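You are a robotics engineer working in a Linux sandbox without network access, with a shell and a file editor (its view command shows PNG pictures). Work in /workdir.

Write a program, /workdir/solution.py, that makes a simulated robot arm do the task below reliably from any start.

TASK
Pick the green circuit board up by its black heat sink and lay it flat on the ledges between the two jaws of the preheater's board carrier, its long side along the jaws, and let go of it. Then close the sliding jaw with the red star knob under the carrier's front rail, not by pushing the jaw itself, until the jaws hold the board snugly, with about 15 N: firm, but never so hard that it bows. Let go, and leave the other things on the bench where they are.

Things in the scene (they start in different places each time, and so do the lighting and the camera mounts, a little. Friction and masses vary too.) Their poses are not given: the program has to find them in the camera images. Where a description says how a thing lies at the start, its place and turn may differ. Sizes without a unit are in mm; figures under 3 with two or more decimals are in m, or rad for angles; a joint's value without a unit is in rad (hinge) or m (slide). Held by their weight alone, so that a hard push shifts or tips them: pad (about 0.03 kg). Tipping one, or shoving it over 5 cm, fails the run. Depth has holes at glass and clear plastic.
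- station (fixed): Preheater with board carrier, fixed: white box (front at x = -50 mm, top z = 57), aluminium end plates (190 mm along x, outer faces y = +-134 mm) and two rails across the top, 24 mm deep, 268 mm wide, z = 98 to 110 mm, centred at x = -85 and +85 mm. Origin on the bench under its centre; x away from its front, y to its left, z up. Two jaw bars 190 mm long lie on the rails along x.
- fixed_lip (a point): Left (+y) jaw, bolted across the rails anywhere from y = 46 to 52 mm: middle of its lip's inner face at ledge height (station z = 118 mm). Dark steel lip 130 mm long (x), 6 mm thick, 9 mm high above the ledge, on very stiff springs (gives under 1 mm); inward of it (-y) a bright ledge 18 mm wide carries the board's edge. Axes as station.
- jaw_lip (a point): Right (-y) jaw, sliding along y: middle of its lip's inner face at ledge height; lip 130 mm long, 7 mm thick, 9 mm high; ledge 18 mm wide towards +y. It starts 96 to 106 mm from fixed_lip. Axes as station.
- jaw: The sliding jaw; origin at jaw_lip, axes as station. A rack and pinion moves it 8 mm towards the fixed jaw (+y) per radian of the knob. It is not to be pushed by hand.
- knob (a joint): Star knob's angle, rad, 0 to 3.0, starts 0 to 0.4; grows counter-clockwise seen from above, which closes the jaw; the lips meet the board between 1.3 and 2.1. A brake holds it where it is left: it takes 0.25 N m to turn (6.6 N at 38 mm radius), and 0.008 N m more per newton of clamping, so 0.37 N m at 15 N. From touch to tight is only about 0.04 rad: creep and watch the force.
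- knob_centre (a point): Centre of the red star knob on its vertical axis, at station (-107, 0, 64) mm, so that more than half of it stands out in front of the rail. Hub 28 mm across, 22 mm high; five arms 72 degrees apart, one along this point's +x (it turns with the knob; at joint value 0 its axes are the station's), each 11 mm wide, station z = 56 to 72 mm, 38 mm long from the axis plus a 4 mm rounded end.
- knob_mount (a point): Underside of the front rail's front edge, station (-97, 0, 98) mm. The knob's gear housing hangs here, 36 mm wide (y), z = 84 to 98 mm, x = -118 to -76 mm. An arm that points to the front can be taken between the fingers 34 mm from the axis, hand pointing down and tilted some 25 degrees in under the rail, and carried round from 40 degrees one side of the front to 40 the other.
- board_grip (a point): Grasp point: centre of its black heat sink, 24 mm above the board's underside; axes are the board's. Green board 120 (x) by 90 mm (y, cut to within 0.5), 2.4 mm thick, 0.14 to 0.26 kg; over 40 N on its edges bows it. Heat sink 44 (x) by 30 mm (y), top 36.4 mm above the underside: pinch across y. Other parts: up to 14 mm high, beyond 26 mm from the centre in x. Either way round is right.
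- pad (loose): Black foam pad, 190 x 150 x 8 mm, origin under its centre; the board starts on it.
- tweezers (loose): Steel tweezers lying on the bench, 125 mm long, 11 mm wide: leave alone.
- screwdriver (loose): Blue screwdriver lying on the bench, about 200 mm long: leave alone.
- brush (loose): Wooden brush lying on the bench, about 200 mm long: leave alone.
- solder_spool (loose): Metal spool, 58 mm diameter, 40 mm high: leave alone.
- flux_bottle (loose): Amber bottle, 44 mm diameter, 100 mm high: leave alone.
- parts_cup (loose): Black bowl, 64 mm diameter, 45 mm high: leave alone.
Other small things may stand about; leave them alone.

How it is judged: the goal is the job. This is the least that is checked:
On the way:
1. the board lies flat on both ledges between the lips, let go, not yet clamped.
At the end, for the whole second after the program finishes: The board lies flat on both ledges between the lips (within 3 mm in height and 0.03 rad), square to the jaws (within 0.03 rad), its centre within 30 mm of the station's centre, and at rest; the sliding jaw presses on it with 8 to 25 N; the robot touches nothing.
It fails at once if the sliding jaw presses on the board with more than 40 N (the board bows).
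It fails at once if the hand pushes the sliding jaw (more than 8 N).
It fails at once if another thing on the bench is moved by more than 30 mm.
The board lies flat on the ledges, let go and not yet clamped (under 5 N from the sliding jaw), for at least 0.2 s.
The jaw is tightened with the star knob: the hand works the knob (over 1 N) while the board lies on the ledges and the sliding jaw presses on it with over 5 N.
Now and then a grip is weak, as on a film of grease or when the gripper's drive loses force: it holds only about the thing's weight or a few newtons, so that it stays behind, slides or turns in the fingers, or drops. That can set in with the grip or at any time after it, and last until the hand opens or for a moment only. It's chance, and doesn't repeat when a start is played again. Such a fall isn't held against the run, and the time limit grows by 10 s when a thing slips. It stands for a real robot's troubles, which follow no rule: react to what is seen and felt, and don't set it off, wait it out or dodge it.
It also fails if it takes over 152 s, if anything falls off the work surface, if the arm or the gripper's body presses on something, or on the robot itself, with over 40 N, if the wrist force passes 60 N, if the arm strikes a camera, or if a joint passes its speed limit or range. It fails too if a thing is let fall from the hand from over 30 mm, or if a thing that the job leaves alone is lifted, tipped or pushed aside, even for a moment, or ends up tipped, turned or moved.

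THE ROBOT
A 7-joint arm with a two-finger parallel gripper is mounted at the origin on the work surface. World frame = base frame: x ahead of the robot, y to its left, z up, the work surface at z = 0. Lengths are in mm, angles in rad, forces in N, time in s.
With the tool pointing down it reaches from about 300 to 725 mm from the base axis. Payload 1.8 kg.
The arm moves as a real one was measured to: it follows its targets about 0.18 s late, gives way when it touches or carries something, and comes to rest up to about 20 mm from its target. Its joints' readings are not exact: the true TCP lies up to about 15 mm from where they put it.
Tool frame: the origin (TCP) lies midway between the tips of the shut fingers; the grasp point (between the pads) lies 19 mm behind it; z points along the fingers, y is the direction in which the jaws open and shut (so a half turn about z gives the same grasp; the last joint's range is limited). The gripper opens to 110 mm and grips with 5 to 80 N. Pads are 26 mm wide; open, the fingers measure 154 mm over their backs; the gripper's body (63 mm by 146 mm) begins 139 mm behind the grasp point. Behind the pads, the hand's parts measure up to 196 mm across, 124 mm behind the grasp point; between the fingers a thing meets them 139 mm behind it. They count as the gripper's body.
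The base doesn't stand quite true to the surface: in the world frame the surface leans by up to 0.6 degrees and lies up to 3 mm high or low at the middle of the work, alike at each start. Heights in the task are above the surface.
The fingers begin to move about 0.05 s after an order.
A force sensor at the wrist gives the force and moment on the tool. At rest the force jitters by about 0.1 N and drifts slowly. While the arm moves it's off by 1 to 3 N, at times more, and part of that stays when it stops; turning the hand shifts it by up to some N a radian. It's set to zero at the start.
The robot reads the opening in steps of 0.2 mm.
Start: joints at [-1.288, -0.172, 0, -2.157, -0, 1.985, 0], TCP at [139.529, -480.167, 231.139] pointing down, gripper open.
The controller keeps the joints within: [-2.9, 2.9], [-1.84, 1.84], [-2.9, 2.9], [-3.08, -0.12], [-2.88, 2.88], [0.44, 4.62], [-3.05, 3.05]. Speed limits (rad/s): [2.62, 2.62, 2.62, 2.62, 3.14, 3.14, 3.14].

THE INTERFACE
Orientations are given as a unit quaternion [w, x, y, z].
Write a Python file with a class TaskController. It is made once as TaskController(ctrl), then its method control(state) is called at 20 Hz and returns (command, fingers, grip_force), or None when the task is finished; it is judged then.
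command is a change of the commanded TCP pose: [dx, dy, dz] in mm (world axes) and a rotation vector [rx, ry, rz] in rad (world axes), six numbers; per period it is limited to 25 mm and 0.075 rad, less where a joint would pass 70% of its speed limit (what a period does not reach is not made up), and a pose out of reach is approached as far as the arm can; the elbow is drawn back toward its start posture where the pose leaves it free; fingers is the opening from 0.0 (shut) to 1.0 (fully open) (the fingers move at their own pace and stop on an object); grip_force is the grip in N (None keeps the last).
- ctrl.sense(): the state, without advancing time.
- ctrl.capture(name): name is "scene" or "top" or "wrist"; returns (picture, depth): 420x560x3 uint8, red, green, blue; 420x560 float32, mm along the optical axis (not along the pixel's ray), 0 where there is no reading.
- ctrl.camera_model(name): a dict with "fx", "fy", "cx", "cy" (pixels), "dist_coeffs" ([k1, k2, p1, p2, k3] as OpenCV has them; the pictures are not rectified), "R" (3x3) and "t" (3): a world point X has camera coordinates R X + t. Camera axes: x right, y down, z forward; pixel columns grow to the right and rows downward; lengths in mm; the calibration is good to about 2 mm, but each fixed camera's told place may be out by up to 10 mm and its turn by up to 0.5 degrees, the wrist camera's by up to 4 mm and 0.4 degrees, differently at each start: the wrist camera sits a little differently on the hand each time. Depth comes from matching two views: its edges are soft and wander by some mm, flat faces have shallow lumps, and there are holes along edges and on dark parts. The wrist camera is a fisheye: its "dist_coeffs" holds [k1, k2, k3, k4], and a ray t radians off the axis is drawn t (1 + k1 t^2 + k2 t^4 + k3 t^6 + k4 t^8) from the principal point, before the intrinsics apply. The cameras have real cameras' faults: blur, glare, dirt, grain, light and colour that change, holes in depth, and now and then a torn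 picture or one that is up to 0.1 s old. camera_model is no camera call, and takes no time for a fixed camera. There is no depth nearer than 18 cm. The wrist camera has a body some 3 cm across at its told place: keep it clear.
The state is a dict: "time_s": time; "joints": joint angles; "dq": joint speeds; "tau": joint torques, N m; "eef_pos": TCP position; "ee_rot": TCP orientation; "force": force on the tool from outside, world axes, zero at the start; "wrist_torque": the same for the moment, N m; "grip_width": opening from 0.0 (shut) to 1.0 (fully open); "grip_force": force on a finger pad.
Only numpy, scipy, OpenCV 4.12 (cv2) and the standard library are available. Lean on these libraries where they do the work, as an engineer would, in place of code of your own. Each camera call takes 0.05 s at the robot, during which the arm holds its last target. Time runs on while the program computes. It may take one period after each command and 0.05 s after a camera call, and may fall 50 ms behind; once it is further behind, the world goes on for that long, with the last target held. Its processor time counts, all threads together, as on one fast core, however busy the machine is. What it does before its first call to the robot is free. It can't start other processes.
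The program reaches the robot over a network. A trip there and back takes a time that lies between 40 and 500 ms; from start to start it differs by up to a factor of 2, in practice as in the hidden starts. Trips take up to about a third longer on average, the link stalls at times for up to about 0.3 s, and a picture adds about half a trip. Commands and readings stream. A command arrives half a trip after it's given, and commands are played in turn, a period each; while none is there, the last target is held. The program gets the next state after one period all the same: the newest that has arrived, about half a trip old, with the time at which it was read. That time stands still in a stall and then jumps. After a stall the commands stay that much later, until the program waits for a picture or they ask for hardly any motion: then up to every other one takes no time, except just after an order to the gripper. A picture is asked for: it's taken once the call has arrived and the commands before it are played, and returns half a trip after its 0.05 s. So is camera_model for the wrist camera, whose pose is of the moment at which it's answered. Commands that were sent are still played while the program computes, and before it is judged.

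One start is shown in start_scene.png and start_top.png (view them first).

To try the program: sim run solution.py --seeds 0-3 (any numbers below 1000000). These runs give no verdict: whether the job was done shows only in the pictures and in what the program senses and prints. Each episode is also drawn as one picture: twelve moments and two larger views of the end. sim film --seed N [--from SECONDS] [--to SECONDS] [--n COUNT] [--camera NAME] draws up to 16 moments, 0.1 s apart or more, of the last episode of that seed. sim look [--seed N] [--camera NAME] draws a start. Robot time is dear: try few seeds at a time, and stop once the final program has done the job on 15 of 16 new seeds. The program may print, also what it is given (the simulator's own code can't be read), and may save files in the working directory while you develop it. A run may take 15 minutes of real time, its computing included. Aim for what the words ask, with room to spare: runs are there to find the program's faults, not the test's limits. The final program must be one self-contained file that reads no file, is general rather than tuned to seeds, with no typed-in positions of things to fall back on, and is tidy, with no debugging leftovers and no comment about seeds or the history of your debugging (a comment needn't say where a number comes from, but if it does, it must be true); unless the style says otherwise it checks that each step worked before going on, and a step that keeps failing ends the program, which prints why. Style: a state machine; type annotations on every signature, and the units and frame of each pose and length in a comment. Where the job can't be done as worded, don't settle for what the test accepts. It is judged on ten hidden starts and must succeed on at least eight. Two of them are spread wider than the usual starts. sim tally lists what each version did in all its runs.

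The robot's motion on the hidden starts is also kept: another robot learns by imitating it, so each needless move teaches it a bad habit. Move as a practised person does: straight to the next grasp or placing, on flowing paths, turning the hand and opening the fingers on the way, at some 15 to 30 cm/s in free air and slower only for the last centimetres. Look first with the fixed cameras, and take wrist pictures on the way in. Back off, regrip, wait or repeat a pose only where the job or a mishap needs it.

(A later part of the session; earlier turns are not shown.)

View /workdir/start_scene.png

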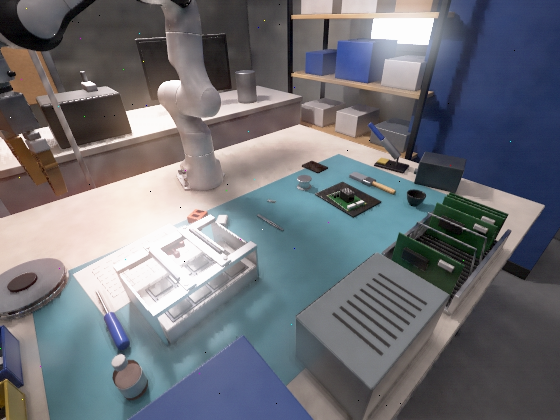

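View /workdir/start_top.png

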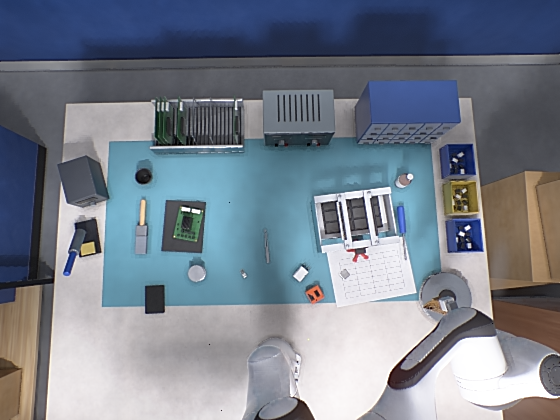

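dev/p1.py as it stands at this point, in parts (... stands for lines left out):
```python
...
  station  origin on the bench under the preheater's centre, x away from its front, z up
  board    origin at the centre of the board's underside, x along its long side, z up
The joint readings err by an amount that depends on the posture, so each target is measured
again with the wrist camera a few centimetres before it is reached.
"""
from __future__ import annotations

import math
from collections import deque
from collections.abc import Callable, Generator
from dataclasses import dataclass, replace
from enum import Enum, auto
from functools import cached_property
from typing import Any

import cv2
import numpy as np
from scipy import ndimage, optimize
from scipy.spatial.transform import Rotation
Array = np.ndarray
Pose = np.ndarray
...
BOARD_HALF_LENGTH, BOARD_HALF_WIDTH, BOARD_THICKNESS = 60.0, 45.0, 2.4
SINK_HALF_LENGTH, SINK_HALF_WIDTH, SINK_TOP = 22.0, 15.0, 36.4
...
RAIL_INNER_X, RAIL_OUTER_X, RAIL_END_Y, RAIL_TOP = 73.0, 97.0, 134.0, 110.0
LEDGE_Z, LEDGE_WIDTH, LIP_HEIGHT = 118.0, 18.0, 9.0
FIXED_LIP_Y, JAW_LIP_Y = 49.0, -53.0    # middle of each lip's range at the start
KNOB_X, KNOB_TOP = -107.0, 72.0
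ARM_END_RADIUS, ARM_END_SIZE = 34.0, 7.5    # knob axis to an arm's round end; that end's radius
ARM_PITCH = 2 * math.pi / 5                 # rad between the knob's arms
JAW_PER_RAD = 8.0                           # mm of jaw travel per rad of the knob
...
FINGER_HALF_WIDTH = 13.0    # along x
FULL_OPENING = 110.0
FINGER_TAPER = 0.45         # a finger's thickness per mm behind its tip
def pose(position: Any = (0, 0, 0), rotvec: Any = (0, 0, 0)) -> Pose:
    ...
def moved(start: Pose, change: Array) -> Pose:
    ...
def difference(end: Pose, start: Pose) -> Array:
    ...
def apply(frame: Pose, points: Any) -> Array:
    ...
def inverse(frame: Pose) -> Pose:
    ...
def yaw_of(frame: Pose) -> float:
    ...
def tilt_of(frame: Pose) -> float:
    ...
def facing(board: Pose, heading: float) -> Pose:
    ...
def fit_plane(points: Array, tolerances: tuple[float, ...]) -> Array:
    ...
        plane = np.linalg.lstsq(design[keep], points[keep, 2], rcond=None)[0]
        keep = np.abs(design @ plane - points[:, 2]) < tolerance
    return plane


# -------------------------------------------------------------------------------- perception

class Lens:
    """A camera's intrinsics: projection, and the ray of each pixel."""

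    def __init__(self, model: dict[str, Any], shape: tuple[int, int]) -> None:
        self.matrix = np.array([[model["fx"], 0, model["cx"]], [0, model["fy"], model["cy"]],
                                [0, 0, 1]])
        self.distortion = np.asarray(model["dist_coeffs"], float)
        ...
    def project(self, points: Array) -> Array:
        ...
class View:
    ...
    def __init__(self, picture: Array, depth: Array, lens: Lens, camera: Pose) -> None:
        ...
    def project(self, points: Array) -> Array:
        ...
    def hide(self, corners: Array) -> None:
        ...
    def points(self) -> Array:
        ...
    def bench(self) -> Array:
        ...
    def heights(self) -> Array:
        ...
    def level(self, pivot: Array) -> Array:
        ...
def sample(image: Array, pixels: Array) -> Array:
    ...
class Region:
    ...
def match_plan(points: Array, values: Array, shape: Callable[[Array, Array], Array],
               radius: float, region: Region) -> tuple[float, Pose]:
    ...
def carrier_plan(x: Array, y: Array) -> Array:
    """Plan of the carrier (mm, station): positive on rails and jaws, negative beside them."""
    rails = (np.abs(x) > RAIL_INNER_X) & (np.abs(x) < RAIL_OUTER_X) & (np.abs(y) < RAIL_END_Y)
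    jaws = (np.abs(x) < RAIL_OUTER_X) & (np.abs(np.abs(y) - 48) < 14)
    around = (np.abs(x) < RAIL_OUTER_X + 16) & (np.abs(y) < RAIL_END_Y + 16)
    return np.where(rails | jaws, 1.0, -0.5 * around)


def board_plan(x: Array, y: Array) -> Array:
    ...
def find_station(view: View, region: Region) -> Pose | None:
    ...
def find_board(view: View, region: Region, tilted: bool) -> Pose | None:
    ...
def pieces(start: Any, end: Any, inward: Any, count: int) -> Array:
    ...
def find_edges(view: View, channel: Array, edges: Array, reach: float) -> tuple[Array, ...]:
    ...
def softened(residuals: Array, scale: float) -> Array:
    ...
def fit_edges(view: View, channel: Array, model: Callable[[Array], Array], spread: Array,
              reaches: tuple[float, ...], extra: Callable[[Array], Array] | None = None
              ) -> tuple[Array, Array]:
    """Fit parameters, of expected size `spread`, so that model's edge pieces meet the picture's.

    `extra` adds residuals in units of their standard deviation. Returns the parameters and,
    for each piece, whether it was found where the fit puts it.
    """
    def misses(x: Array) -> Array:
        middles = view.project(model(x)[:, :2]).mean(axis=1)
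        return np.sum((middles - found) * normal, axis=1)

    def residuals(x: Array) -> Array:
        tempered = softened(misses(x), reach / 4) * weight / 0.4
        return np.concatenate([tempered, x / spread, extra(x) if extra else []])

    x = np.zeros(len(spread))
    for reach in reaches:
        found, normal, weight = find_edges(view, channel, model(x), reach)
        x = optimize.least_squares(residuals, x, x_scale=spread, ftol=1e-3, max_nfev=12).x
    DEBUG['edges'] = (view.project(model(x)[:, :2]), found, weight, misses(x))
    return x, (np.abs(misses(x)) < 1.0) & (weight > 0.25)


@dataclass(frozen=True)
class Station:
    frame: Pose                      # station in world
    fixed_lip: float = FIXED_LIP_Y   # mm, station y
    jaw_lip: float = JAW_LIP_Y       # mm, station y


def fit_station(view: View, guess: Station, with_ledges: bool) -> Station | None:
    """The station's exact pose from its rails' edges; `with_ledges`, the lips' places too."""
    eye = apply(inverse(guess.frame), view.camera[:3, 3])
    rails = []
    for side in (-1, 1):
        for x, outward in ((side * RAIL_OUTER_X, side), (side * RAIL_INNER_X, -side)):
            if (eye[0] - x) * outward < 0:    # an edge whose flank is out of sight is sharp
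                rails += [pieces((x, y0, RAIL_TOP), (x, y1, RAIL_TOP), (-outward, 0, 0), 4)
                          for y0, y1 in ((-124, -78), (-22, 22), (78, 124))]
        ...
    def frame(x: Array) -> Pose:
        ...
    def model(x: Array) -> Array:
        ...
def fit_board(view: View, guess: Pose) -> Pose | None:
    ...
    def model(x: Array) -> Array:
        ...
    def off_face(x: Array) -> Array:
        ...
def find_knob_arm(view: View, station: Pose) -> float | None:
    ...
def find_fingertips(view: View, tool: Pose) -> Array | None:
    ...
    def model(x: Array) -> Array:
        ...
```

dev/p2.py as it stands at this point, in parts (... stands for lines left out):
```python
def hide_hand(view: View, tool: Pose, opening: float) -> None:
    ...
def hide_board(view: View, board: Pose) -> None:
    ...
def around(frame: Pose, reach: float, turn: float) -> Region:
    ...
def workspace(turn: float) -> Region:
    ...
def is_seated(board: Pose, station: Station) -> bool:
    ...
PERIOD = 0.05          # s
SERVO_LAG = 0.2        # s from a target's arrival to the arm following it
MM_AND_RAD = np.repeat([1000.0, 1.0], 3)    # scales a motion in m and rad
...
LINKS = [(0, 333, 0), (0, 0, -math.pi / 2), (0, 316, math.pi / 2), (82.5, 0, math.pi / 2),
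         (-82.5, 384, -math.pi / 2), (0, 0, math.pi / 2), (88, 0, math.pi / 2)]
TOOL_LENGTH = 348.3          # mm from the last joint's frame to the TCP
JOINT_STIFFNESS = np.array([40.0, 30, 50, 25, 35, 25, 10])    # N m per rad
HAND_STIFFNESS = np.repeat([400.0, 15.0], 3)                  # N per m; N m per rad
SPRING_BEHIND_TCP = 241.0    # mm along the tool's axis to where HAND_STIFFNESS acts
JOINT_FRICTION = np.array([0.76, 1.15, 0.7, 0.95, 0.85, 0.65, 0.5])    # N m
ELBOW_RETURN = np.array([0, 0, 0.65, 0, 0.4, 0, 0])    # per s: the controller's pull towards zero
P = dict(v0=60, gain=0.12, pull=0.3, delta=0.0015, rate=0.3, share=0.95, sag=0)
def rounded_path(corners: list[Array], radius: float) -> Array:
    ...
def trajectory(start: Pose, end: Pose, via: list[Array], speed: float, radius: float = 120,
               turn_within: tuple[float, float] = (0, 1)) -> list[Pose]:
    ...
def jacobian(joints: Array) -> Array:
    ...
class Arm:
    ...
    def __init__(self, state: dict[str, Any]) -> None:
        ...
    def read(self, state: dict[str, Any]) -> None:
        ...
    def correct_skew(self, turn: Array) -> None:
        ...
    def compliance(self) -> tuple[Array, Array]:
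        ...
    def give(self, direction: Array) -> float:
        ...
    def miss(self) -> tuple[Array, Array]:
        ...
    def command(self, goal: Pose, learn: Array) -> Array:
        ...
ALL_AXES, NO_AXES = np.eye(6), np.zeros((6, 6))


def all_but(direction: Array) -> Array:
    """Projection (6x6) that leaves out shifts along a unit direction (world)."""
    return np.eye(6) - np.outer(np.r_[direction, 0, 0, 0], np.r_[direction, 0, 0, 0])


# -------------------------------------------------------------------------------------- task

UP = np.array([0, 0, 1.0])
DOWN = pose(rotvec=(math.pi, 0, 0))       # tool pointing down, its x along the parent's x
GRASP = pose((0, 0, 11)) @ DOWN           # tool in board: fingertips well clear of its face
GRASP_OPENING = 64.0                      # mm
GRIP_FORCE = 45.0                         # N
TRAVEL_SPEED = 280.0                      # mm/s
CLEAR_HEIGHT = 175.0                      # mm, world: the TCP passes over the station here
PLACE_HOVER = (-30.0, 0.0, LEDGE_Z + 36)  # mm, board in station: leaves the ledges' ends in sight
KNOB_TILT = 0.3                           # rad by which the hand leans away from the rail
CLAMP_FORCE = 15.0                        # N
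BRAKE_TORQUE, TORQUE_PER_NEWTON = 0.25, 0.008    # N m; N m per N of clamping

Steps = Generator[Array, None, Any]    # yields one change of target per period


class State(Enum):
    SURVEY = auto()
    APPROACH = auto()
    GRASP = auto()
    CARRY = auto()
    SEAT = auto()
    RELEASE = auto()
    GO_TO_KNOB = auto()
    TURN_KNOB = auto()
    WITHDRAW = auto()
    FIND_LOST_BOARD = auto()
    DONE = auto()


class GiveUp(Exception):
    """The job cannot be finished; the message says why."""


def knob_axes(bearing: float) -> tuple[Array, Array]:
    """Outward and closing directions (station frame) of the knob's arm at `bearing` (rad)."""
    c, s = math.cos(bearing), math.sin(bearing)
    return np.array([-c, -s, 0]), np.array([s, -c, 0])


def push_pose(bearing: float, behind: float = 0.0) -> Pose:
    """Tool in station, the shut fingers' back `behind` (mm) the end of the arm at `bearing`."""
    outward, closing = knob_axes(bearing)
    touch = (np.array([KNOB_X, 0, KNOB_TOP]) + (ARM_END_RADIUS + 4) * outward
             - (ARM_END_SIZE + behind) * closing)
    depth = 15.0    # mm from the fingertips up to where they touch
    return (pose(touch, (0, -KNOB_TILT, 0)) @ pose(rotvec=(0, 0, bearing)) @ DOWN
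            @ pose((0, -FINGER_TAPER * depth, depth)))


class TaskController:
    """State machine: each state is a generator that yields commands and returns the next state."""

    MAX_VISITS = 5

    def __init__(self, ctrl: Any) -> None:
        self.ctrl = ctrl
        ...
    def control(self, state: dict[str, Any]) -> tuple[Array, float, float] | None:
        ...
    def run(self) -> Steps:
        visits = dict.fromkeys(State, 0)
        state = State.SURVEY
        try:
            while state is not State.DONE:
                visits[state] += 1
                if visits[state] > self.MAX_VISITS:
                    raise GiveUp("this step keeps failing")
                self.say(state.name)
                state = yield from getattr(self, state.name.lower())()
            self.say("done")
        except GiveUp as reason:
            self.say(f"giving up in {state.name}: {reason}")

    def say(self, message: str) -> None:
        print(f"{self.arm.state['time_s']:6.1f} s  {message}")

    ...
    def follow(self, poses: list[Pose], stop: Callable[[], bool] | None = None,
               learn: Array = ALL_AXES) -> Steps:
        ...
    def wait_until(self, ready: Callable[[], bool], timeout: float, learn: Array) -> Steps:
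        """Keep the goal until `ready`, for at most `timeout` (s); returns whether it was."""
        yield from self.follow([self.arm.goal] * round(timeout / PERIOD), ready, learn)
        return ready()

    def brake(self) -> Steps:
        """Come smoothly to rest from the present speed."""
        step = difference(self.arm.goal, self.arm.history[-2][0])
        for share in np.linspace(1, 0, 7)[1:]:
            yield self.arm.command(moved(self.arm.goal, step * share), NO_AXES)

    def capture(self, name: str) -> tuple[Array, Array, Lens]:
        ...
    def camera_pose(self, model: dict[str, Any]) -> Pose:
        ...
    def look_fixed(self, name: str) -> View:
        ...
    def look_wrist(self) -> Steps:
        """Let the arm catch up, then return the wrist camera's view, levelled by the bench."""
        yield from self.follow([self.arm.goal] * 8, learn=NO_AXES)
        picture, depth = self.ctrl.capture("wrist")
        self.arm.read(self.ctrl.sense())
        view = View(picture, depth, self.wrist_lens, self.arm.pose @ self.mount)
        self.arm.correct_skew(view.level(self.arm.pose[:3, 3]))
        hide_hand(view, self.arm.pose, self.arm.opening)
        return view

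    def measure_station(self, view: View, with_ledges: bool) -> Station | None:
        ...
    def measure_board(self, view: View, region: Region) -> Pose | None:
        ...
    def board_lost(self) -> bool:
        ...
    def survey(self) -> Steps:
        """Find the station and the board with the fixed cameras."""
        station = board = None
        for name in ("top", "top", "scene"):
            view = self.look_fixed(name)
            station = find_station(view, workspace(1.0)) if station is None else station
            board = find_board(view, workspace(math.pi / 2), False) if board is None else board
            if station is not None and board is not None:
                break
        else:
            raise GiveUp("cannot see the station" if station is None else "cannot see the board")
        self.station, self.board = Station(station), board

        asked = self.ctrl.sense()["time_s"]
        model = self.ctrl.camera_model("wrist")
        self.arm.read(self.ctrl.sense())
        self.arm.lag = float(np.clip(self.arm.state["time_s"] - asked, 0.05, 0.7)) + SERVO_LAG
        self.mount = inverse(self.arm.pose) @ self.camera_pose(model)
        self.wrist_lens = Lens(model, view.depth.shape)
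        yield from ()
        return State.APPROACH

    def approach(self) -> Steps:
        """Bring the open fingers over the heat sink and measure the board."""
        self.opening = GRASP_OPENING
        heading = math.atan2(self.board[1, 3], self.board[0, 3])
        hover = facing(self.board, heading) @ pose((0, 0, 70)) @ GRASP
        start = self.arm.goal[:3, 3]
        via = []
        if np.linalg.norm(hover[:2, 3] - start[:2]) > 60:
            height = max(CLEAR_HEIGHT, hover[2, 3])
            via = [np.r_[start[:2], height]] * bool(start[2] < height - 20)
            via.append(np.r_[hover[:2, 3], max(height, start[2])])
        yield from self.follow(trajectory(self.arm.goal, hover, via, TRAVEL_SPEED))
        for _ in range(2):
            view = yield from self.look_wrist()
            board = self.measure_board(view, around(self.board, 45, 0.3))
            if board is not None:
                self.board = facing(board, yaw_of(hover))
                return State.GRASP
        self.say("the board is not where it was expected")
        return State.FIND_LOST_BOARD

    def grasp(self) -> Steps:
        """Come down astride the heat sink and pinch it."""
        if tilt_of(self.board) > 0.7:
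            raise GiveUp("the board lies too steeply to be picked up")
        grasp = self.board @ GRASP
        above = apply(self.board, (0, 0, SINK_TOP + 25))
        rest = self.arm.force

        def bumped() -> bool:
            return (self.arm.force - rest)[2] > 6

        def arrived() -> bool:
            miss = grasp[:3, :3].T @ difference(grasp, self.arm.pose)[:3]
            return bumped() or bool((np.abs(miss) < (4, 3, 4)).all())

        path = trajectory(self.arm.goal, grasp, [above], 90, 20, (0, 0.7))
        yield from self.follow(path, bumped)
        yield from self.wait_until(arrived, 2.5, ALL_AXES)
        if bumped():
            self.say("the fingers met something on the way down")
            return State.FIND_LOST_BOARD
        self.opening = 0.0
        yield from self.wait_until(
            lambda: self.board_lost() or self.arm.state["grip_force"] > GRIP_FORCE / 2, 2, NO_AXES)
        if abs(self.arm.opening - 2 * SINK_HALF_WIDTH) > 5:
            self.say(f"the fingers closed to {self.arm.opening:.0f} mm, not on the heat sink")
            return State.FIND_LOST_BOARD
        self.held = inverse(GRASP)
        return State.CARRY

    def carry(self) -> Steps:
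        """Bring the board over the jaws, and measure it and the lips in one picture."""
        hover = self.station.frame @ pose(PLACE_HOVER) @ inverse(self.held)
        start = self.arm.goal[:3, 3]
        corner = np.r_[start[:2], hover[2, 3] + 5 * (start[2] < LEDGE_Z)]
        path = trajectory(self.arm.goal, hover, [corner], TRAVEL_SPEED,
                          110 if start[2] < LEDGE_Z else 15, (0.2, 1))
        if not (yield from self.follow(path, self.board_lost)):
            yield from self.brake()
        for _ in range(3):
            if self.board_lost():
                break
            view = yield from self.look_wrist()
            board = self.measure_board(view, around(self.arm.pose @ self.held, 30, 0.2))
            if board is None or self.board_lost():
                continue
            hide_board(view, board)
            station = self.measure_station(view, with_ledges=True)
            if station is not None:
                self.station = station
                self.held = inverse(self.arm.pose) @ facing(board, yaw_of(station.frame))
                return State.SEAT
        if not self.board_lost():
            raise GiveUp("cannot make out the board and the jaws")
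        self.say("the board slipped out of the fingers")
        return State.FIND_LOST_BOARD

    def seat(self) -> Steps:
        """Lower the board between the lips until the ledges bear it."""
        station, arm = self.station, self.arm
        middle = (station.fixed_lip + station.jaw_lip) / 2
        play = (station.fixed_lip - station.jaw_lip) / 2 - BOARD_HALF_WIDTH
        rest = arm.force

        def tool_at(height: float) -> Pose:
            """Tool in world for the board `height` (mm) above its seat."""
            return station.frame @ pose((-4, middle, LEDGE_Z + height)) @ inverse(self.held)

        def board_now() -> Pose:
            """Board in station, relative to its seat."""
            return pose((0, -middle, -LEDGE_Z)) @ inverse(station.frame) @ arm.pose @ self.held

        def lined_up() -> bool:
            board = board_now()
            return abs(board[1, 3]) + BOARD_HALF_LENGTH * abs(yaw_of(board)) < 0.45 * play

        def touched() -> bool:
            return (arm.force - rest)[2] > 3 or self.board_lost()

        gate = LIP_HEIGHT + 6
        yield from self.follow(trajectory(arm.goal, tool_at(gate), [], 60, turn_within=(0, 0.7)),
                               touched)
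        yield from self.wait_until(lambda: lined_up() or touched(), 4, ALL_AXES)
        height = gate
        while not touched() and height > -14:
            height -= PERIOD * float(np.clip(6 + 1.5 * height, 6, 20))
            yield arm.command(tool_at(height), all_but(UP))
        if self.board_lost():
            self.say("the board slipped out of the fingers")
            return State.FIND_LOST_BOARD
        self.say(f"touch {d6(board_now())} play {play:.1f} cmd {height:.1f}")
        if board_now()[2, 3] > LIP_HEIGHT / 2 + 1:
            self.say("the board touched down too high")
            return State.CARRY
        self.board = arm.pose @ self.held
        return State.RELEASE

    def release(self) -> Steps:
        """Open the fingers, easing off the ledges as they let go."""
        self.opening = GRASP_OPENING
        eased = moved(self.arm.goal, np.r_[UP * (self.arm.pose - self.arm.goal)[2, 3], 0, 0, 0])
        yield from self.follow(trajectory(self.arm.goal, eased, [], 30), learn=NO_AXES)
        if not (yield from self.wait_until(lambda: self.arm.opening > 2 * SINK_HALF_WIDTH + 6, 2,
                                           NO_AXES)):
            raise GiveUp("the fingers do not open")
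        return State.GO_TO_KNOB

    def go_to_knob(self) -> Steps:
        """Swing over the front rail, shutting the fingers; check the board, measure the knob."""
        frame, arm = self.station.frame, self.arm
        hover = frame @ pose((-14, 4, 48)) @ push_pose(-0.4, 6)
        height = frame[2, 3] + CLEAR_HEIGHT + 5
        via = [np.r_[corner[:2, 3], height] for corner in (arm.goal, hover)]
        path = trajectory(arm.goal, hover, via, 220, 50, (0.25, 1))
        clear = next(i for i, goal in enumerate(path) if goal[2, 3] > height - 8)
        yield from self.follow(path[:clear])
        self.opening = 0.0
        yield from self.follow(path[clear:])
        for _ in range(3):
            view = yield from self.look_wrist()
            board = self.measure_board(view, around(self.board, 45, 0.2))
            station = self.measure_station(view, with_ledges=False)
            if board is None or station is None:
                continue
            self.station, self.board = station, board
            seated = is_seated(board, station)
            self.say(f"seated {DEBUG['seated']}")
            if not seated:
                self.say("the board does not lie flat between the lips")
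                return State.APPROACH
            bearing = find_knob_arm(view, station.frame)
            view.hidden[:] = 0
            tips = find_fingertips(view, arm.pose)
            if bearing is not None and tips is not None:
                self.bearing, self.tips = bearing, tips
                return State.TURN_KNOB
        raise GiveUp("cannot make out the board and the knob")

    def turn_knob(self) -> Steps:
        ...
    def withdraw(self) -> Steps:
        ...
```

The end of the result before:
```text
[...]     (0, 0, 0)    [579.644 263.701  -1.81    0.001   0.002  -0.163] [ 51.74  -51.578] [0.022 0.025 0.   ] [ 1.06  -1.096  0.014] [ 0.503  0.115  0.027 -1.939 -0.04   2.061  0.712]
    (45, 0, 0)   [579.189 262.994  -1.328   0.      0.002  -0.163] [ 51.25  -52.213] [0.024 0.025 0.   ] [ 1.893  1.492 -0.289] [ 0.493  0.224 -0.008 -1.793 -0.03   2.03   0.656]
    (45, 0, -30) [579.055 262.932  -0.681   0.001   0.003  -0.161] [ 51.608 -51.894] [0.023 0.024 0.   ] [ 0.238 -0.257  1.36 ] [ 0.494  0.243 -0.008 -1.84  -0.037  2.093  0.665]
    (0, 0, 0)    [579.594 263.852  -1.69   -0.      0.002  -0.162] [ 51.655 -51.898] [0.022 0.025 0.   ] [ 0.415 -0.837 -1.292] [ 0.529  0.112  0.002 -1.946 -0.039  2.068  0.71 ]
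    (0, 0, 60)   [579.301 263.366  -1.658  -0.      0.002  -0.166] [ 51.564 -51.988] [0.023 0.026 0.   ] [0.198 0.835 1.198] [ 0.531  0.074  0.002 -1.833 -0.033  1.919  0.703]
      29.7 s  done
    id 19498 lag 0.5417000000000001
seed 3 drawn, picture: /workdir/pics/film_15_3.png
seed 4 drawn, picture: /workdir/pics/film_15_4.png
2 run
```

```bash
cd /workdir; python3 - <<'E'
s=open('dev/p1.py').read()
s=s.replace('''    return np.where(rails | jaws, 1.0, -0.5 * around)''','''    slot = (np.abs(x) < RAIL_INNER_X) & (np.abs(y) < 40)    # the board may lie here
    return np.where(rails | jaws, 1.0, -0.5 * around) * ~slot''')
open('dev/p1.py','w').write(s)
s=open('dev/p2.py').read()
s=s[:s.index('# -------------------------------------------------------------------------------------- task')]
open('dev/p2.py','w').write(s)
E
cat > dev/p3.py <<'E'
# -------------------------------------------------------------------------------------- task

UP = np.array([0, 0, 1.0])
DOWN = pose(rotvec=(math.pi, 0, 0))       # tool pointing down, its x along the parent's x
GRASP = pose((0, 0, 11)) @ DOWN           # tool in board: fingertips well clear of its face
GRASP_OPENING = 64.0                      # mm
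GRIP_FORCE = 60.0                         # N
BOARD_WEIGHT = 2.0                        # N, middle of its range
TRAVEL_SPEED = 280.0                      # mm/s
CLEAR_HEIGHT = 180.0                      # mm, world: the TCP passes over station and board here
PLACE_HOVER = (-42.0, 0.0, LEDGE_Z + 36)  # mm, board in station: leaves the ledges' ends in sight
KNOB_TILT = 0.3                           # rad by which the hand leans away from the rail
PUSH_RADIUS = 38.0                        # mm from the knob's axis to the middle of the fingers
CLAMP_FORCE = 15.0                        # N
BRAKE_TORQUE = 0.25                       # N m that the free knob takes
TORQUE_PER_NEWTON = 0.008                 # N m more per N of clamping

Steps = Generator[Array, None, Any]    # yields one change of target (mm, rad; world) per period


class State(Enum):
    SURVEY = auto()
    APPROACH = auto()
    GRASP = auto()
    CARRY = auto()
    SEAT = auto()
    RELEASE = auto()
    GO_TO_KNOB = auto()
    TURN_KNOB = auto()
    CHECK = auto()
    FIND_BOARD = auto()
    DONE = auto()


class GiveUp(Exception):
    """The job cannot be finished; the message says why."""


def knob_axes(bearing: float) -> tuple[Array, Array]:
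    """Outward and closing directions (station frame) of the knob's arm at `bearing` (rad)."""
    c, s = math.cos(bearing), math.sin(bearing)
    return np.array([-c, -s, 0]), np.array([s, -c, 0])


def push_pose(bearing: float, behind: float = 0.0) -> Pose:
    """Tool in station, the shut fingers' back `behind` (mm) the end of the arm at `bearing`."""
    outward, closing = knob_axes(bearing)
    touch = (KNOB_X, 0, KNOB_TOP) + PUSH_RADIUS * outward - (ARM_END_SIZE + behind) * closing
    depth = 15.0    # mm from the fingertips up to where they touch
    return (pose(touch, (0, -KNOB_TILT, 0)) @ pose(rotvec=(0, 0, bearing)) @ DOWN
            @ pose((0, -FINGER_TAPER * depth, depth)))


class KnobGauge:
    """The knob's bearing and torque as the hand feels them while it pushes one of the arms."""

    def __init__(self, frame: Pose, first_bearing: float, no_load: Array) -> None:
        self.frame = frame        # station in world
        self.no_load = no_load    # N, world: the force reading when nothing is touched
        self.turning_from = first_bearing + 0.25    # rad: by here the hand has taken up the load
        self.grid = np.arange(-1.2, 2.4, 0.05)      # rad
        self.track = np.array([push_pose(bearing)[:3, 3] for bearing in self.grid])  # mm, station
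        self.bearings: list[float] = []    # rad
        self.torques: list[float] = []     # N m

    def update(self, arm: Arm) -> None:
        tip = apply(inverse(self.frame), arm.pose[:3, 3])
        nearest = np.argmin(np.linalg.norm(self.track - tip, axis=1))
        ahead = (tip - self.track[nearest]) @ knob_axes(self.grid[nearest])[1]
        bearing = self.grid[nearest] + ahead / PUSH_RADIUS
        outward, closing = knob_axes(bearing)
        push = (self.no_load - arm.force) @ self.frame[:3, :3]    # N, station, on the knob
        self.bearings.append(bearing)
        self.torques.append(push @ (ARM_END_RADIUS * closing + ARM_END_SIZE * outward) / 1000)
        DEBUG['push'] = (push @ closing, push @ outward, push[2], (tip - self.track[nearest]) @ outward, (tip - self.track[nearest])[2])

    @property
    def bearing(self) -> float:
        return self.bearings[-1]

    @property
    def torque(self) -> float:
        return float(np.mean(self.torques[-6:]))

    @property
    def free_torque(self) -> float:
        """Torque (N m) as read shortly before: farther back than clamping turns the knob."""
        bearings = np.array(self.bearings)
        back = self.bearing - bearings
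        before = (back > 0.1) & (back < 0.22) & (bearings > self.turning_from)
        if before.sum() < 3:
            return BRAKE_TORQUE
        return float(np.clip(np.median(np.array(self.torques)[before]),
                             0.8 * BRAKE_TORQUE, 1.25 * BRAKE_TORQUE))

    @property
    def clamping(self) -> float:
        """Force (N) of the jaw on the board."""
        return (self.torque - self.free_torque) / TORQUE_PER_NEWTON


class TaskController:
    """State machine: each state is a generator that yields commands and returns the next state."""

    MAX_VISITS = 6

    def __init__(self, ctrl: Any) -> None:
        self.ctrl = ctrl
        self.arm = Arm(ctrl.sense())
        self.opening = FULL_OPENING    # mm, as ordered
        self.wrist_lens: Lens | None = None
        self.mount = pose()            # wrist camera in tool
        self.station = Station(pose())
        self.board = pose()            # board in world, where it last lay
        self.held = inverse(GRASP)     # board in tool
        self.tips = np.zeros(3)        # mm, tool: where the wrist camera sees the fingertips
        self.bearing = 0.0             # rad from the station's front: the knob's arm to be pushed
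        self.meeting: float | None = None    # rad: that arm's bearing when the lips meet the board
        self.steps = self.run()

    def control(self, state: dict[str, Any]) -> tuple[Array, float, float] | None:
        self.arm.read(state)
        change = next(self.steps, None)
        return None if change is None else (change, self.opening / FULL_OPENING, GRIP_FORCE)

    def run(self) -> Steps:
        handlers = {
            State.SURVEY: self.survey, State.APPROACH: self.approach, State.GRASP: self.grasp,
            State.CARRY: self.carry, State.SEAT: self.seat, State.RELEASE: self.release,
            State.GO_TO_KNOB: self.go_to_knob, State.TURN_KNOB: self.turn_knob,
            State.CHECK: self.check, State.FIND_BOARD: self.find_board}
        visits = dict.fromkeys(State, 0)
        state = State.SURVEY
        try:
            while state is not State.DONE:
                visits[state] += 1
                if visits[state] > self.MAX_VISITS:
                    raise GiveUp("this step keeps failing")
                self.say(state.name)
                state = yield from handlers[state]()
            self.say("done")
        except GiveUp as reason:
            self.say(f"giving up in {state.name}: {reason}")

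    def say(self, message: str) -> None:
        print(f"{self.arm.state['time_s']:6.1f} s  {message}")

    # Building blocks

    def follow(self, poses: list[Pose], stop: Callable[[], bool] | None = None,
               learn: Array = ALL_AXES) -> Steps:
        """Go through the poses (TCP in world); returns False as soon as `stop` says so."""
        for goal in poses:
            if stop and stop():
                return False
            yield self.arm.command(goal, learn)
        return True

    def wait_until(self, ready: Callable[[], bool], timeout: float, learn: Array) -> Steps:
        """Keep the goal until `ready`, for at most `timeout` (s); returns whether it was."""
        yield from self.follow([self.arm.goal] * round(timeout / PERIOD), ready, learn)
        return ready()

    def brake(self) -> Steps:
        """Come smoothly to rest from the present speed."""
        step = difference(self.arm.goal, self.arm.history[-2][0])
        for share in np.linspace(1, 0, 7)[1:]:
            yield self.arm.command(moved(self.arm.goal, step * share), NO_AXES)

    def look_fixed(self, name: str) -> View:
        """A fixed camera's view, with z counted from the bench."""
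        model = self.ctrl.camera_model(name)
        picture, depth = self.ctrl.capture(name)
        view = View(picture, depth, Lens(model, depth.shape), camera_pose(model))
        view.points[..., 2] = view.heights
        view.bench = np.zeros(3)
        return view

    def look_wrist(self) -> Steps:
        """Let the arm catch up, then return the wrist camera's view, levelled by the bench."""
        yield from self.follow([self.arm.goal] * 8, learn=NO_AXES)
        picture, depth = self.ctrl.capture("wrist")
        self.arm.read(self.ctrl.sense())
        view = View(picture, depth, self.wrist_lens, self.arm.pose @ self.mount)
        self.arm.correct_skew(view.level(self.arm.pose[:3, 3]))
        hide_hand(view, self.arm.pose, self.arm.opening)
        return view

    def measure_station(self, view: View, with_ledges: bool) -> Station | None:
        rough = find_station(view, around(self.station.frame, 45, 0.1))
        if rough is None:
            return None
        return fit_station(view, replace(self.station, frame=rough), with_ledges)

    def measure_board(self, view: View, region: Region) -> Pose | None:
        """Board in world."""
        rough = find_board(view, region, tilted=True)
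        return None if rough is None else fit_board(view, rough)

    def board_lost(self) -> bool:
        return self.arm.opening < SINK_HALF_WIDTH

    # States

    def survey(self) -> Steps:
        """Find the station and the board with the fixed cameras; time the link."""
        station = board = None
        for name in ("top", "top", "scene"):
            view = self.look_fixed(name)
            station = find_station(view, workspace(1.0)) if station is None else station
            board = find_board(view, workspace(math.pi / 2), False) if board is None else board
            if station is not None and board is not None:
                break
        else:
            raise GiveUp("cannot see the station" if station is None else "cannot see the board")
        self.station, self.board = Station(station), board

        asked = self.ctrl.sense()["time_s"]
        model = self.ctrl.camera_model("wrist")
        self.arm.read(self.ctrl.sense())
        self.arm.lag = float(np.clip(self.arm.state["time_s"] - asked, 0.05, 0.7)) + SERVO_LAG
        self.mount = inverse(self.arm.pose) @ camera_pose(model)
        self.wrist_lens = Lens(model, view.depth.shape)
        yield from ()
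        return State.APPROACH

    def approach(self) -> Steps:
        """Bring the open fingers over the heat sink and measure the board."""
        self.opening = GRASP_OPENING
        heading = math.atan2(self.board[1, 3], self.board[0, 3])
        hover = facing(self.board, heading) @ pose((0, 0, 70)) @ GRASP
        start = self.arm.goal[:3, 3]
        via = []
        if np.linalg.norm(hover[:2, 3] - start[:2]) > 60:
            height = max(CLEAR_HEIGHT, hover[2, 3])
            via = [np.r_[start[:2], height]] * bool(start[2] < height - 20)
            via.append(np.r_[hover[:2, 3], max(height, start[2])])
        yield from self.follow(trajectory(self.arm.goal, hover, via, TRAVEL_SPEED))
        for _ in range(2):
            view = yield from self.look_wrist()
            board = self.measure_board(view, around(self.board, 45, 0.3))
            if board is not None:
                self.board = facing(board, yaw_of(hover))
                return State.GRASP
        self.say("the board is not where it was expected")
        return State.FIND_BOARD

    def grasp(self) -> Steps:
        """Come down astride the heat sink and pinch it."""
        if tilt_of(self.board) > 0.7:
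            raise GiveUp("the board lies too steeply to be picked up")
        arm = self.arm
        grasp = self.board @ GRASP
        above = apply(self.board, (0, 0, SINK_TOP + 20))
        rest = arm.force

        def bumped() -> bool:
            return (arm.force - rest)[2] > 5

        def arrived() -> bool:
            miss = grasp[:3, :3].T @ difference(grasp, arm.pose)[:3]
            return bumped() or bool((np.abs(miss) < (4, 3, 6)).all())

        yield from self.follow(trajectory(arm.goal, grasp, [above], 100, 20, (0, 0.7)), bumped)
        yield from self.wait_until(arrived, 2.5, ALL_AXES)
        if bumped():
            self.say("the fingers met something on the way down")
            return State.FIND_BOARD
        self.opening = 0.0
        yield from self.wait_until(
            lambda: self.board_lost() or arm.state["grip_force"] > GRIP_FORCE / 3, 1.5, NO_AXES)
        self.say(f"grasp miss {grasp[:3, :3].T @ difference(grasp, arm.pose)[:3]}")
        if abs(arm.opening - 2 * SINK_HALF_WIDTH) > 5:
            self.say(f"the fingers closed to {arm.opening:.0f} mm, not on the heat sink")
            return State.FIND_BOARD
        self.held = inverse(GRASP)
        return State.CARRY

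    def carry(self) -> Steps:
        """Bring the board over the jaws, and measure it and the lips in one picture."""
        arm = self.arm
        arm.load = BOARD_WEIGHT * UP
        hover = self.station.frame @ pose(PLACE_HOVER) @ inverse(self.held)
        start = arm.goal[:3, 3]
        corner = np.r_[start[:2], hover[2, 3]]
        path = trajectory(arm.goal, hover, [corner], TRAVEL_SPEED,
                          110 if start[2] < LEDGE_Z else 15, (0.2, 1))
        if not (yield from self.follow(path, self.board_lost)):
            yield from self.brake()
        for _ in range(3):
            if self.board_lost():
                break
            view = yield from self.look_wrist()
            board = self.measure_board(view, around(arm.pose @ self.held, 30, 0.2))
            if board is None or self.board_lost():
                continue
            hide_board(view, board)
            station = self.measure_station(view, with_ledges=True)
            if station is not None:
                self.station = station
                self.held = inverse(arm.pose) @ facing(board, yaw_of(station.frame))
                self.say(f"held {d6(self.held @ DOWN)} lips {station.fixed_lip:.1f} {station.jaw_lip:.1f} at {d6(inverse(station.frame) @ board)[:3]}")
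                return State.SEAT
        if not self.board_lost():
            raise GiveUp("cannot make out the board and the jaws")
        self.say("the board slipped out of the fingers")
        return State.FIND_BOARD

    def seat(self) -> Steps:
        """Lower the board between the lips until the ledges bear it."""
        station, arm = self.station, self.arm
        seat = station.frame @ pose((-3, station.middle, LEDGE_Z))    # board in world
        rest = arm.force

        def tool_at(height: float) -> Pose:
            """Tool in world, for the board `height` (mm) above its seat."""
            return seat @ pose((0, 0, height)) @ inverse(self.held)

        def board_now() -> Pose:
            """The board's pose relative to its seat."""
            return inverse(seat) @ arm.pose @ self.held

        def lined_up() -> bool:
            board = board_now()
            aside = abs(board[1, 3]) + BOARD_HALF_LENGTH * abs(yaw_of(board))
            return aside < 0.4 * station.play and board[2, 3] < gate + 10

        def touched(force: float) -> bool:
            return (arm.force - rest)[2] > force or self.board_lost()

        height = gate = LIP_HEIGHT + 7    # mm
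        yield from self.follow(trajectory(arm.goal, tool_at(gate), [], 70, turn_within=(0, 0.7)),
                               lambda: touched(4))
        yield from self.wait_until(lambda: lined_up() or touched(4), 4, ALL_AXES)
        while not touched(2) and height > -20:
            height -= PERIOD * float(np.clip(min(12 + height, 6 + 6 * (gate - height)), 12, 22))
            yield arm.command(tool_at(height), all_but(UP))
        if self.board_lost():
            self.say("the board slipped out of the fingers")
            return State.FIND_BOARD
        self.say(f"touch {d6(board_now())} play {station.play:.1f} cmd {height:.1f}")
        if board_now()[2, 3] > LIP_HEIGHT / 2 + 1:
            self.say("the board touched down too high")
            return State.CARRY
        self.board = arm.pose @ self.held
        return State.RELEASE

    def release(self) -> Steps:
        """Ease off the ledges and open the fingers."""
        arm = self.arm
        arm.load = np.zeros(3)
        eased = moved(arm.goal, np.r_[UP * (arm.pose - arm.goal)[2, 3], 0, 0, 0])
        path = np.linspace(arm.goal, eased, 6)[1:]
        yield from self.follow(list(path[:2]), learn=NO_AXES)
        self.opening = GRASP_OPENING
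        yield from self.follow(list(path[2:]), learn=NO_AXES)
        if not (yield from self.wait_until(lambda: arm.opening > 2 * SINK_HALF_WIDTH + 3, 2,
                                           NO_AXES)):
            raise GiveUp("the fingers do not open")
        return State.GO_TO_KNOB

    def go_to_knob(self) -> Steps:
        """Swing over the front rail, shutting the fingers; check the board, measure the knob."""
        frame, arm = self.station.frame, self.arm
        hover = frame @ pose((-14, 4, 48)) @ push_pose(-0.4, 6)
        height = frame[2, 3] + CLEAR_HEIGHT
        via = [np.r_[end[:2, 3], height] for end in (arm.goal, hover)]
        path = trajectory(arm.goal, hover, via, 220, 50, (0.25, 1))
        clear = next(i for i, goal in enumerate(path) if goal[2, 3] > height - 8)
        yield from self.follow(path[:clear])
        self.opening = 0.0
        yield from self.follow(path[clear:])
        for _ in range(3):
            view = yield from self.look_wrist()
            board = self.measure_board(view, around(self.board, 45, 0.2))
            station = self.measure_station(view, with_ledges=False)
            if board is None or station is None:
                continue
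            self.station, self.board = station, board
            seated = is_seated(board, station)
            self.say(f"seated {DEBUG['seated']}")
            if not seated:
                self.say("the board does not lie flat between the lips")
                return State.APPROACH
            bearing = find_knob_arm(view, station.frame)
            view.hidden[:] = 0
            tips = find_fingertips(view, arm.pose)
            if bearing is None or tips is None:
                continue
            if self.meeting is None:
                self.meeting = bearing + 2 * station.play / JAW_PER_RAD
            else:    # a second try, which may take another arm
                self.meeting -= ARM_PITCH * round((self.bearing - bearing) / ARM_PITCH)
            self.bearing, self.tips = bearing, tips
            return State.TURN_KNOB
        raise GiveUp("cannot make out the board and the knob")

    def turn_knob(self) -> Steps:
        """Push an arm of the knob round, creeping at last, until the torque shows the clamping."""
        arm = self.arm
        frame = pose(-arm.pose[:3, :3] @ self.tips) @ self.station.frame    # station in world
        self.say(f"bearing {self.bearing:.2f} meet {self.meeting:.2f} tips {self.tips}")
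        gap = 6.0    # mm behind the arm
        start = frame @ push_pose(self.bearing, gap)
        forces = []
        for goal in trajectory(arm.goal, start, [apply(start, (0, 0, -30))], 80, 20, (0, 0.7)):
            forces.append(arm.force)
            yield arm.command(goal, ALL_AXES)
        yield from self.wait_until(lambda: np.linalg.norm((arm.pose - start)[:3, 3]) < 4, 2, ALL_AXES)
        self.say(f"start miss {frame[:3,:3].T @ (arm.pose - start)[:3, 3]} F {arm.force}")
        gauge = KnobGauge(frame, self.bearing, np.median(forces, axis=0))

        # `drive` is the bearing (rad) that the hand would reach if the knob stayed free.
        drives = deque([self.bearing], maxlen=round(arm.lag / PERIOD) + 3)
        rate = slack = 0.0
        for tick in itertools.count(1):
            gauge.update(arm)
            drive = drives[-1]
            closing = frame[:3, :3] @ knob_axes(drive - slack)[1]
            give = arm.give(closing)
            newtons_per_rad = (PUSH_RADIUS / (give + CLAMP_GIVE) * ARM_END_RADIUS / 1000
                               / TORQUE_PER_NEWTON)
            self.trace = (gauge.bearing, drive, gauge.torques[-1], *DEBUG['push'], self.meeting, gauge.free_torque, slack, give)
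            tight = gauge.clamping > CLAMP_FORCE - 1
            slipped = gauge.bearing > gauge.turning_from and gauge.torque < BRAKE_TORQUE / 3
            if tight or slipped or drive - slack > self.meeting + 0.6 or tick * PERIOD > 25:
                break
            coming = gauge.clamping + (drive - drives[0]) * newtons_per_rad
            creep = np.clip((CLAMP_FORCE - coming) / 0.4, 1.5, 7) / newtons_per_rad
            sweep = min(0.7, 2 * (self.meeting - 0.2 - drive + slack)) * (gauge.clamping < 8)
            rate = min(rate + 0.05, max(creep, sweep + creep))
            drives.append(drive + rate * PERIOD)
            # Where the knob holds the hand back, stay on its circle and lean on it instead.
            if tick * PERIOD > 1.2:
                slack += 0.08 * (drives[2] - gauge.bearing - slack)
            engaged = min(1.0, tick * PERIOD / 0.6)
            arm.load = closing * (engaged * BRAKE_TORQUE / ARM_END_RADIUS * 1000
                                  + slack * PUSH_RADIUS / give)
            yield arm.command(frame @ push_pose(drives[-1] - slack, gap * (1 - engaged)), NO_AXES)

        self.say(f"clamping {gauge.clamping:.0f} N, {gauge.bearing - self.meeting:+.2f} rad from "
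                 "where the lips were expected to meet the board")
        self.say(f"free {gauge.free_torque:.3f} give {give:.1f} slack {slack:.2f}")
        self.bearing = max((b for b, torque in zip(gauge.bearings, gauge.torques)
                            if torque > BRAKE_TORQUE / 2), default=self.bearing)
        back = frame @ push_pose(gauge.bearing, gap)
        away = frame @ pose((-25, 0, 60)) @ push_pose(gauge.bearing, 2 * gap)
        load = arm.load
        for index, goal in enumerate([arm.goal] * 4 + trajectory(arm.goal, away, [back[:3, 3]], 150, 12)):
            arm.load = load * max(0.0, 1 - (index + 1) / 8)
            gauge.update(arm)
            self.trace = (gauge.bearing, drive, gauge.torques[-1], *DEBUG['push'], self.meeting, gauge.free_torque, slack, give)
            yield arm.command(goal, NO_AXES)
        if tight and abs(self.bearing - self.meeting) < 0.4:
            return State.CHECK
        self.say("the knob did not come tight where it should")
        return State.GO_TO_KNOB

    def check(self) -> Steps:
        """See that the clamped board still lies flat at the ledges' height."""
        for _ in range(3):
            view = yield from self.look_wrist()
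            board = self.measure_board(view, around(self.board, 45, 0.2))
            if board is not None:
                self.say(f"final {d6(board)} {board[2, 3] - view.bench[2]:.1f} station yaw {yaw_of(self.station.frame):.3f}")
            if (board is not None and tilt_of(board) < 0.06
                    and abs(board[2, 3] - view.bench[2] - LEDGE_Z) < 6):
                return State.DONE
        raise GiveUp("the clamped board is not seen to lie flat")

    def find_board(self) -> Steps:
        """After a slip or a miss: open the fingers, rise and look where the board lies now."""
        arm = self.arm
        self.opening = GRASP_OPENING
        arm.load = np.zeros(3)
        yield from self.wait_until(lambda: arm.opening > GRASP_OPENING - 10, 1.5, NO_AXES)
        rise = max(0.0, min(self.board[2, 3] + 90, CLEAR_HEIGHT + 30) - arm.goal[2, 3])
        if rise > 5:
            yield from self.follow(trajectory(arm.goal, pose(rise * UP) @ arm.goal, [], 200))
        view = yield from self.look_wrist()
        board = find_board(view, workspace(math.pi / 2), True)
        for name in ("top", "scene"):
            if board is None:
                board = find_board(self.look_fixed(name), workspace(math.pi / 2), False)
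        if board is None:
            raise GiveUp("cannot find the board face up")
        self.board = board
        return State.APPROACH
E
python3 - <<'E'
s=open('/workdir/dev/p1.py').read()
s=s.replace("import math\n","import itertools\nimport math\n",1)
s=s.replace('''    jaw_lip: float = JAW_LIP_Y       # mm, station y
''','''    jaw_lip: float = JAW_LIP_Y       # mm, station y

    @property
    def middle(self) -> float:
        """Midway between the lips (mm, station y)."""
        return (self.fixed_lip + self.jaw_lip) / 2

    @property
    def play(self) -> float:
        """Room (mm) on each side of a board that lies midway between the lips."""
        return (self.fixed_lip - self.jaw_lip) / 2 - BOARD_HALF_WIDTH
''')
s=s.replace('''class Lens:''','''def camera_pose(model: dict[str, Any]) -> Pose:
    """Camera in world."""
    return inverse(np.block([[model["R"], np.c_[model["t"]]], [0, 0, 0, 1]]))


class Lens:''')
open('/workdir/dev/p1.py','w').write(s)
s=open('/workdir/dev/p3.py').read()
s=s.replace("CLAMP_FORCE = 15.0 ","CLAMP_GIVE = 0.8                          # mm per N that fingers and clamp yield to the push\nCLAMP_FORCE = 15.0 ")
open('/workdir/dev/p3.py','w').write(s)
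s=open('/workdir/dev/pl.py').read()
s=s[:s.index("    tt=[a")]+'''    tt=[a for a,b in tr];T=np.array([b for a,b in tr]);P=P[4:5]+[('now drive meet slack',tt,T[:,[0,1,8,10]]),('torque',tt,T[:,[2,9]]),('ft fr fz',tt,T[:,3:6]),('dr dz',tt,np.clip(T[:,6:8],-9,9)),('torque v now',T[:,0],T[:,2])] if tags else P
plot(P,'pics/b%s.png'%(sys.argv[3] if len(sys.argv)>3 else ''),H=190)
'''
open('/workdir/dev/pl.py','w').write(s)
E
cat > dev/go.sh <<'E'
cd /workdir; cat dev/p1.py dev/p2.py dev/p3.py dev/harness.py $2 > dev/run.py; sim run dev/run.py --seeds $1 | grep -v "drawn, picture"
E
mkdir -p data/old; mv data/run_* data/old; sh dev/go.sh 0-2
```

```text
seed 0: ran (30.89 s, 0.71 s of it while the program computed)
  peaks (forces smoothed over 0.04 s; joint_speed as a share of its limit): {'wrist_N': 13.68, 'joint_speed': 0.42}
  printed:
       0.0 s  SURVEY
       1.0 s  APPROACH
       4.9 s  GRASP
       7.3 s  grasp miss [0.457 0.935 5.139]
       7.3 s  CARRY
      10.7 s  held [ 1.031  0.834 18.11   0.007 -0.003 -0.004] lips 50.8 -52.9 at [-39.04   12.972 143.59 ]
      10.7 s  SEAT
      14.0 s  touch [ 1.325  1.614 -0.561  0.002  0.001  0.002] play 6.9 cmd -10.9
      14.0 s  RELEASE
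      14.7 s  GO_TO_KNOB
      17.2 s  seated [-1.182  2.26  -0.763 -0.003  0.007 -0.001]
      17.2 s  TURN_KNOB
      17.2 s  bearing -0.43 meet 1.29 tips [0.122 1.427 0.   ]
      19.0 s  start miss [-2.22   1.414  2.262] F [-0.192  0.213 -0.142]
      26.8 s  clamping 14 N, +0.08 rad from where the lips were expected to meet the board
      26.8 s  free 0.277 give 2.4 slack 0.23
      27.9 s  CHECK
      29.3 s  final [575.769 274.705 119.854   0.008   0.019  -0.179] 114.3 station yaw -0.180
      29.3 s  done
    id 17913 lag 0.6333
seed 1: ran (31.62 s, 0.7 s of it while the program computed)
  peaks (forces smoothed over 0.04 s; joint_speed as a share of its limit): {'wrist_N': 11.88, 'joint_speed': 0.45}
  printed:
       0.0 s  SURVEY
       1.2 s  APPROACH
       6.5 s  GRASP
       9.0 s  grasp miss [-0.434  0.439 -2.16 ]
       9.0 s  CARRY
      12.8 s  held [-0.27  -3.007 12.79   0.002  0.008 -0.002] lips 51.0 -53.3 at [-51.003  25.497 150.264]
      12.8 s  SEAT
      16.1 s  touch [ 2.816 -1.714  0.999 -0.001 -0.005  0.   ] play 7.2 cmd -9.1
      16.1 s  RELEASE
      16.9 s  GO_TO_KNOB
      19.7 s  seated [ 1.276  0.676 -0.953 -0.003 -0.001 -0.001]
      19.7 s  TURN_KNOB
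      19.7 s  bearing -0.48 meet 1.32 tips [ 0.626 -2.508  0.   ]
      21.6 s  start miss [-0.088 -2.136  2.902] F [-0.012 -0.024 -0.426]
      27.5 s  clamping 14 N, +0.01 rad from where the lips were expected to meet the board
      27.5 s  free 0.279 give 2.7 slack 0.08
      28.7 s  CHECK
      29.9 s  final [ 627.981 -171.894  123.359   -0.003    0.004    0.181] 116.3 station yaw 0.189
      29.9 s  done
    id 19480 lag 0.6833
seed 2: ran (15.62 s, 0.47 s of it while the program computed)
  peaks (forces smoothed over 0.04 s; joint_speed as a share of its limit): {'wrist_N': 3.61, 'joint_speed': 0.21}
  printed:
       0.0 s  SURVEY
       1.2 s  APPROACH
       4.9 s  GRASP
       7.8 s  grasp miss [-1.49   0.126  2.6  ]
       7.8 s  CARRY
      14.1 s  giving up in CARRY: cannot make out the board and the jaws
    id 20429 lag 0.6667000000000001
3 run
```

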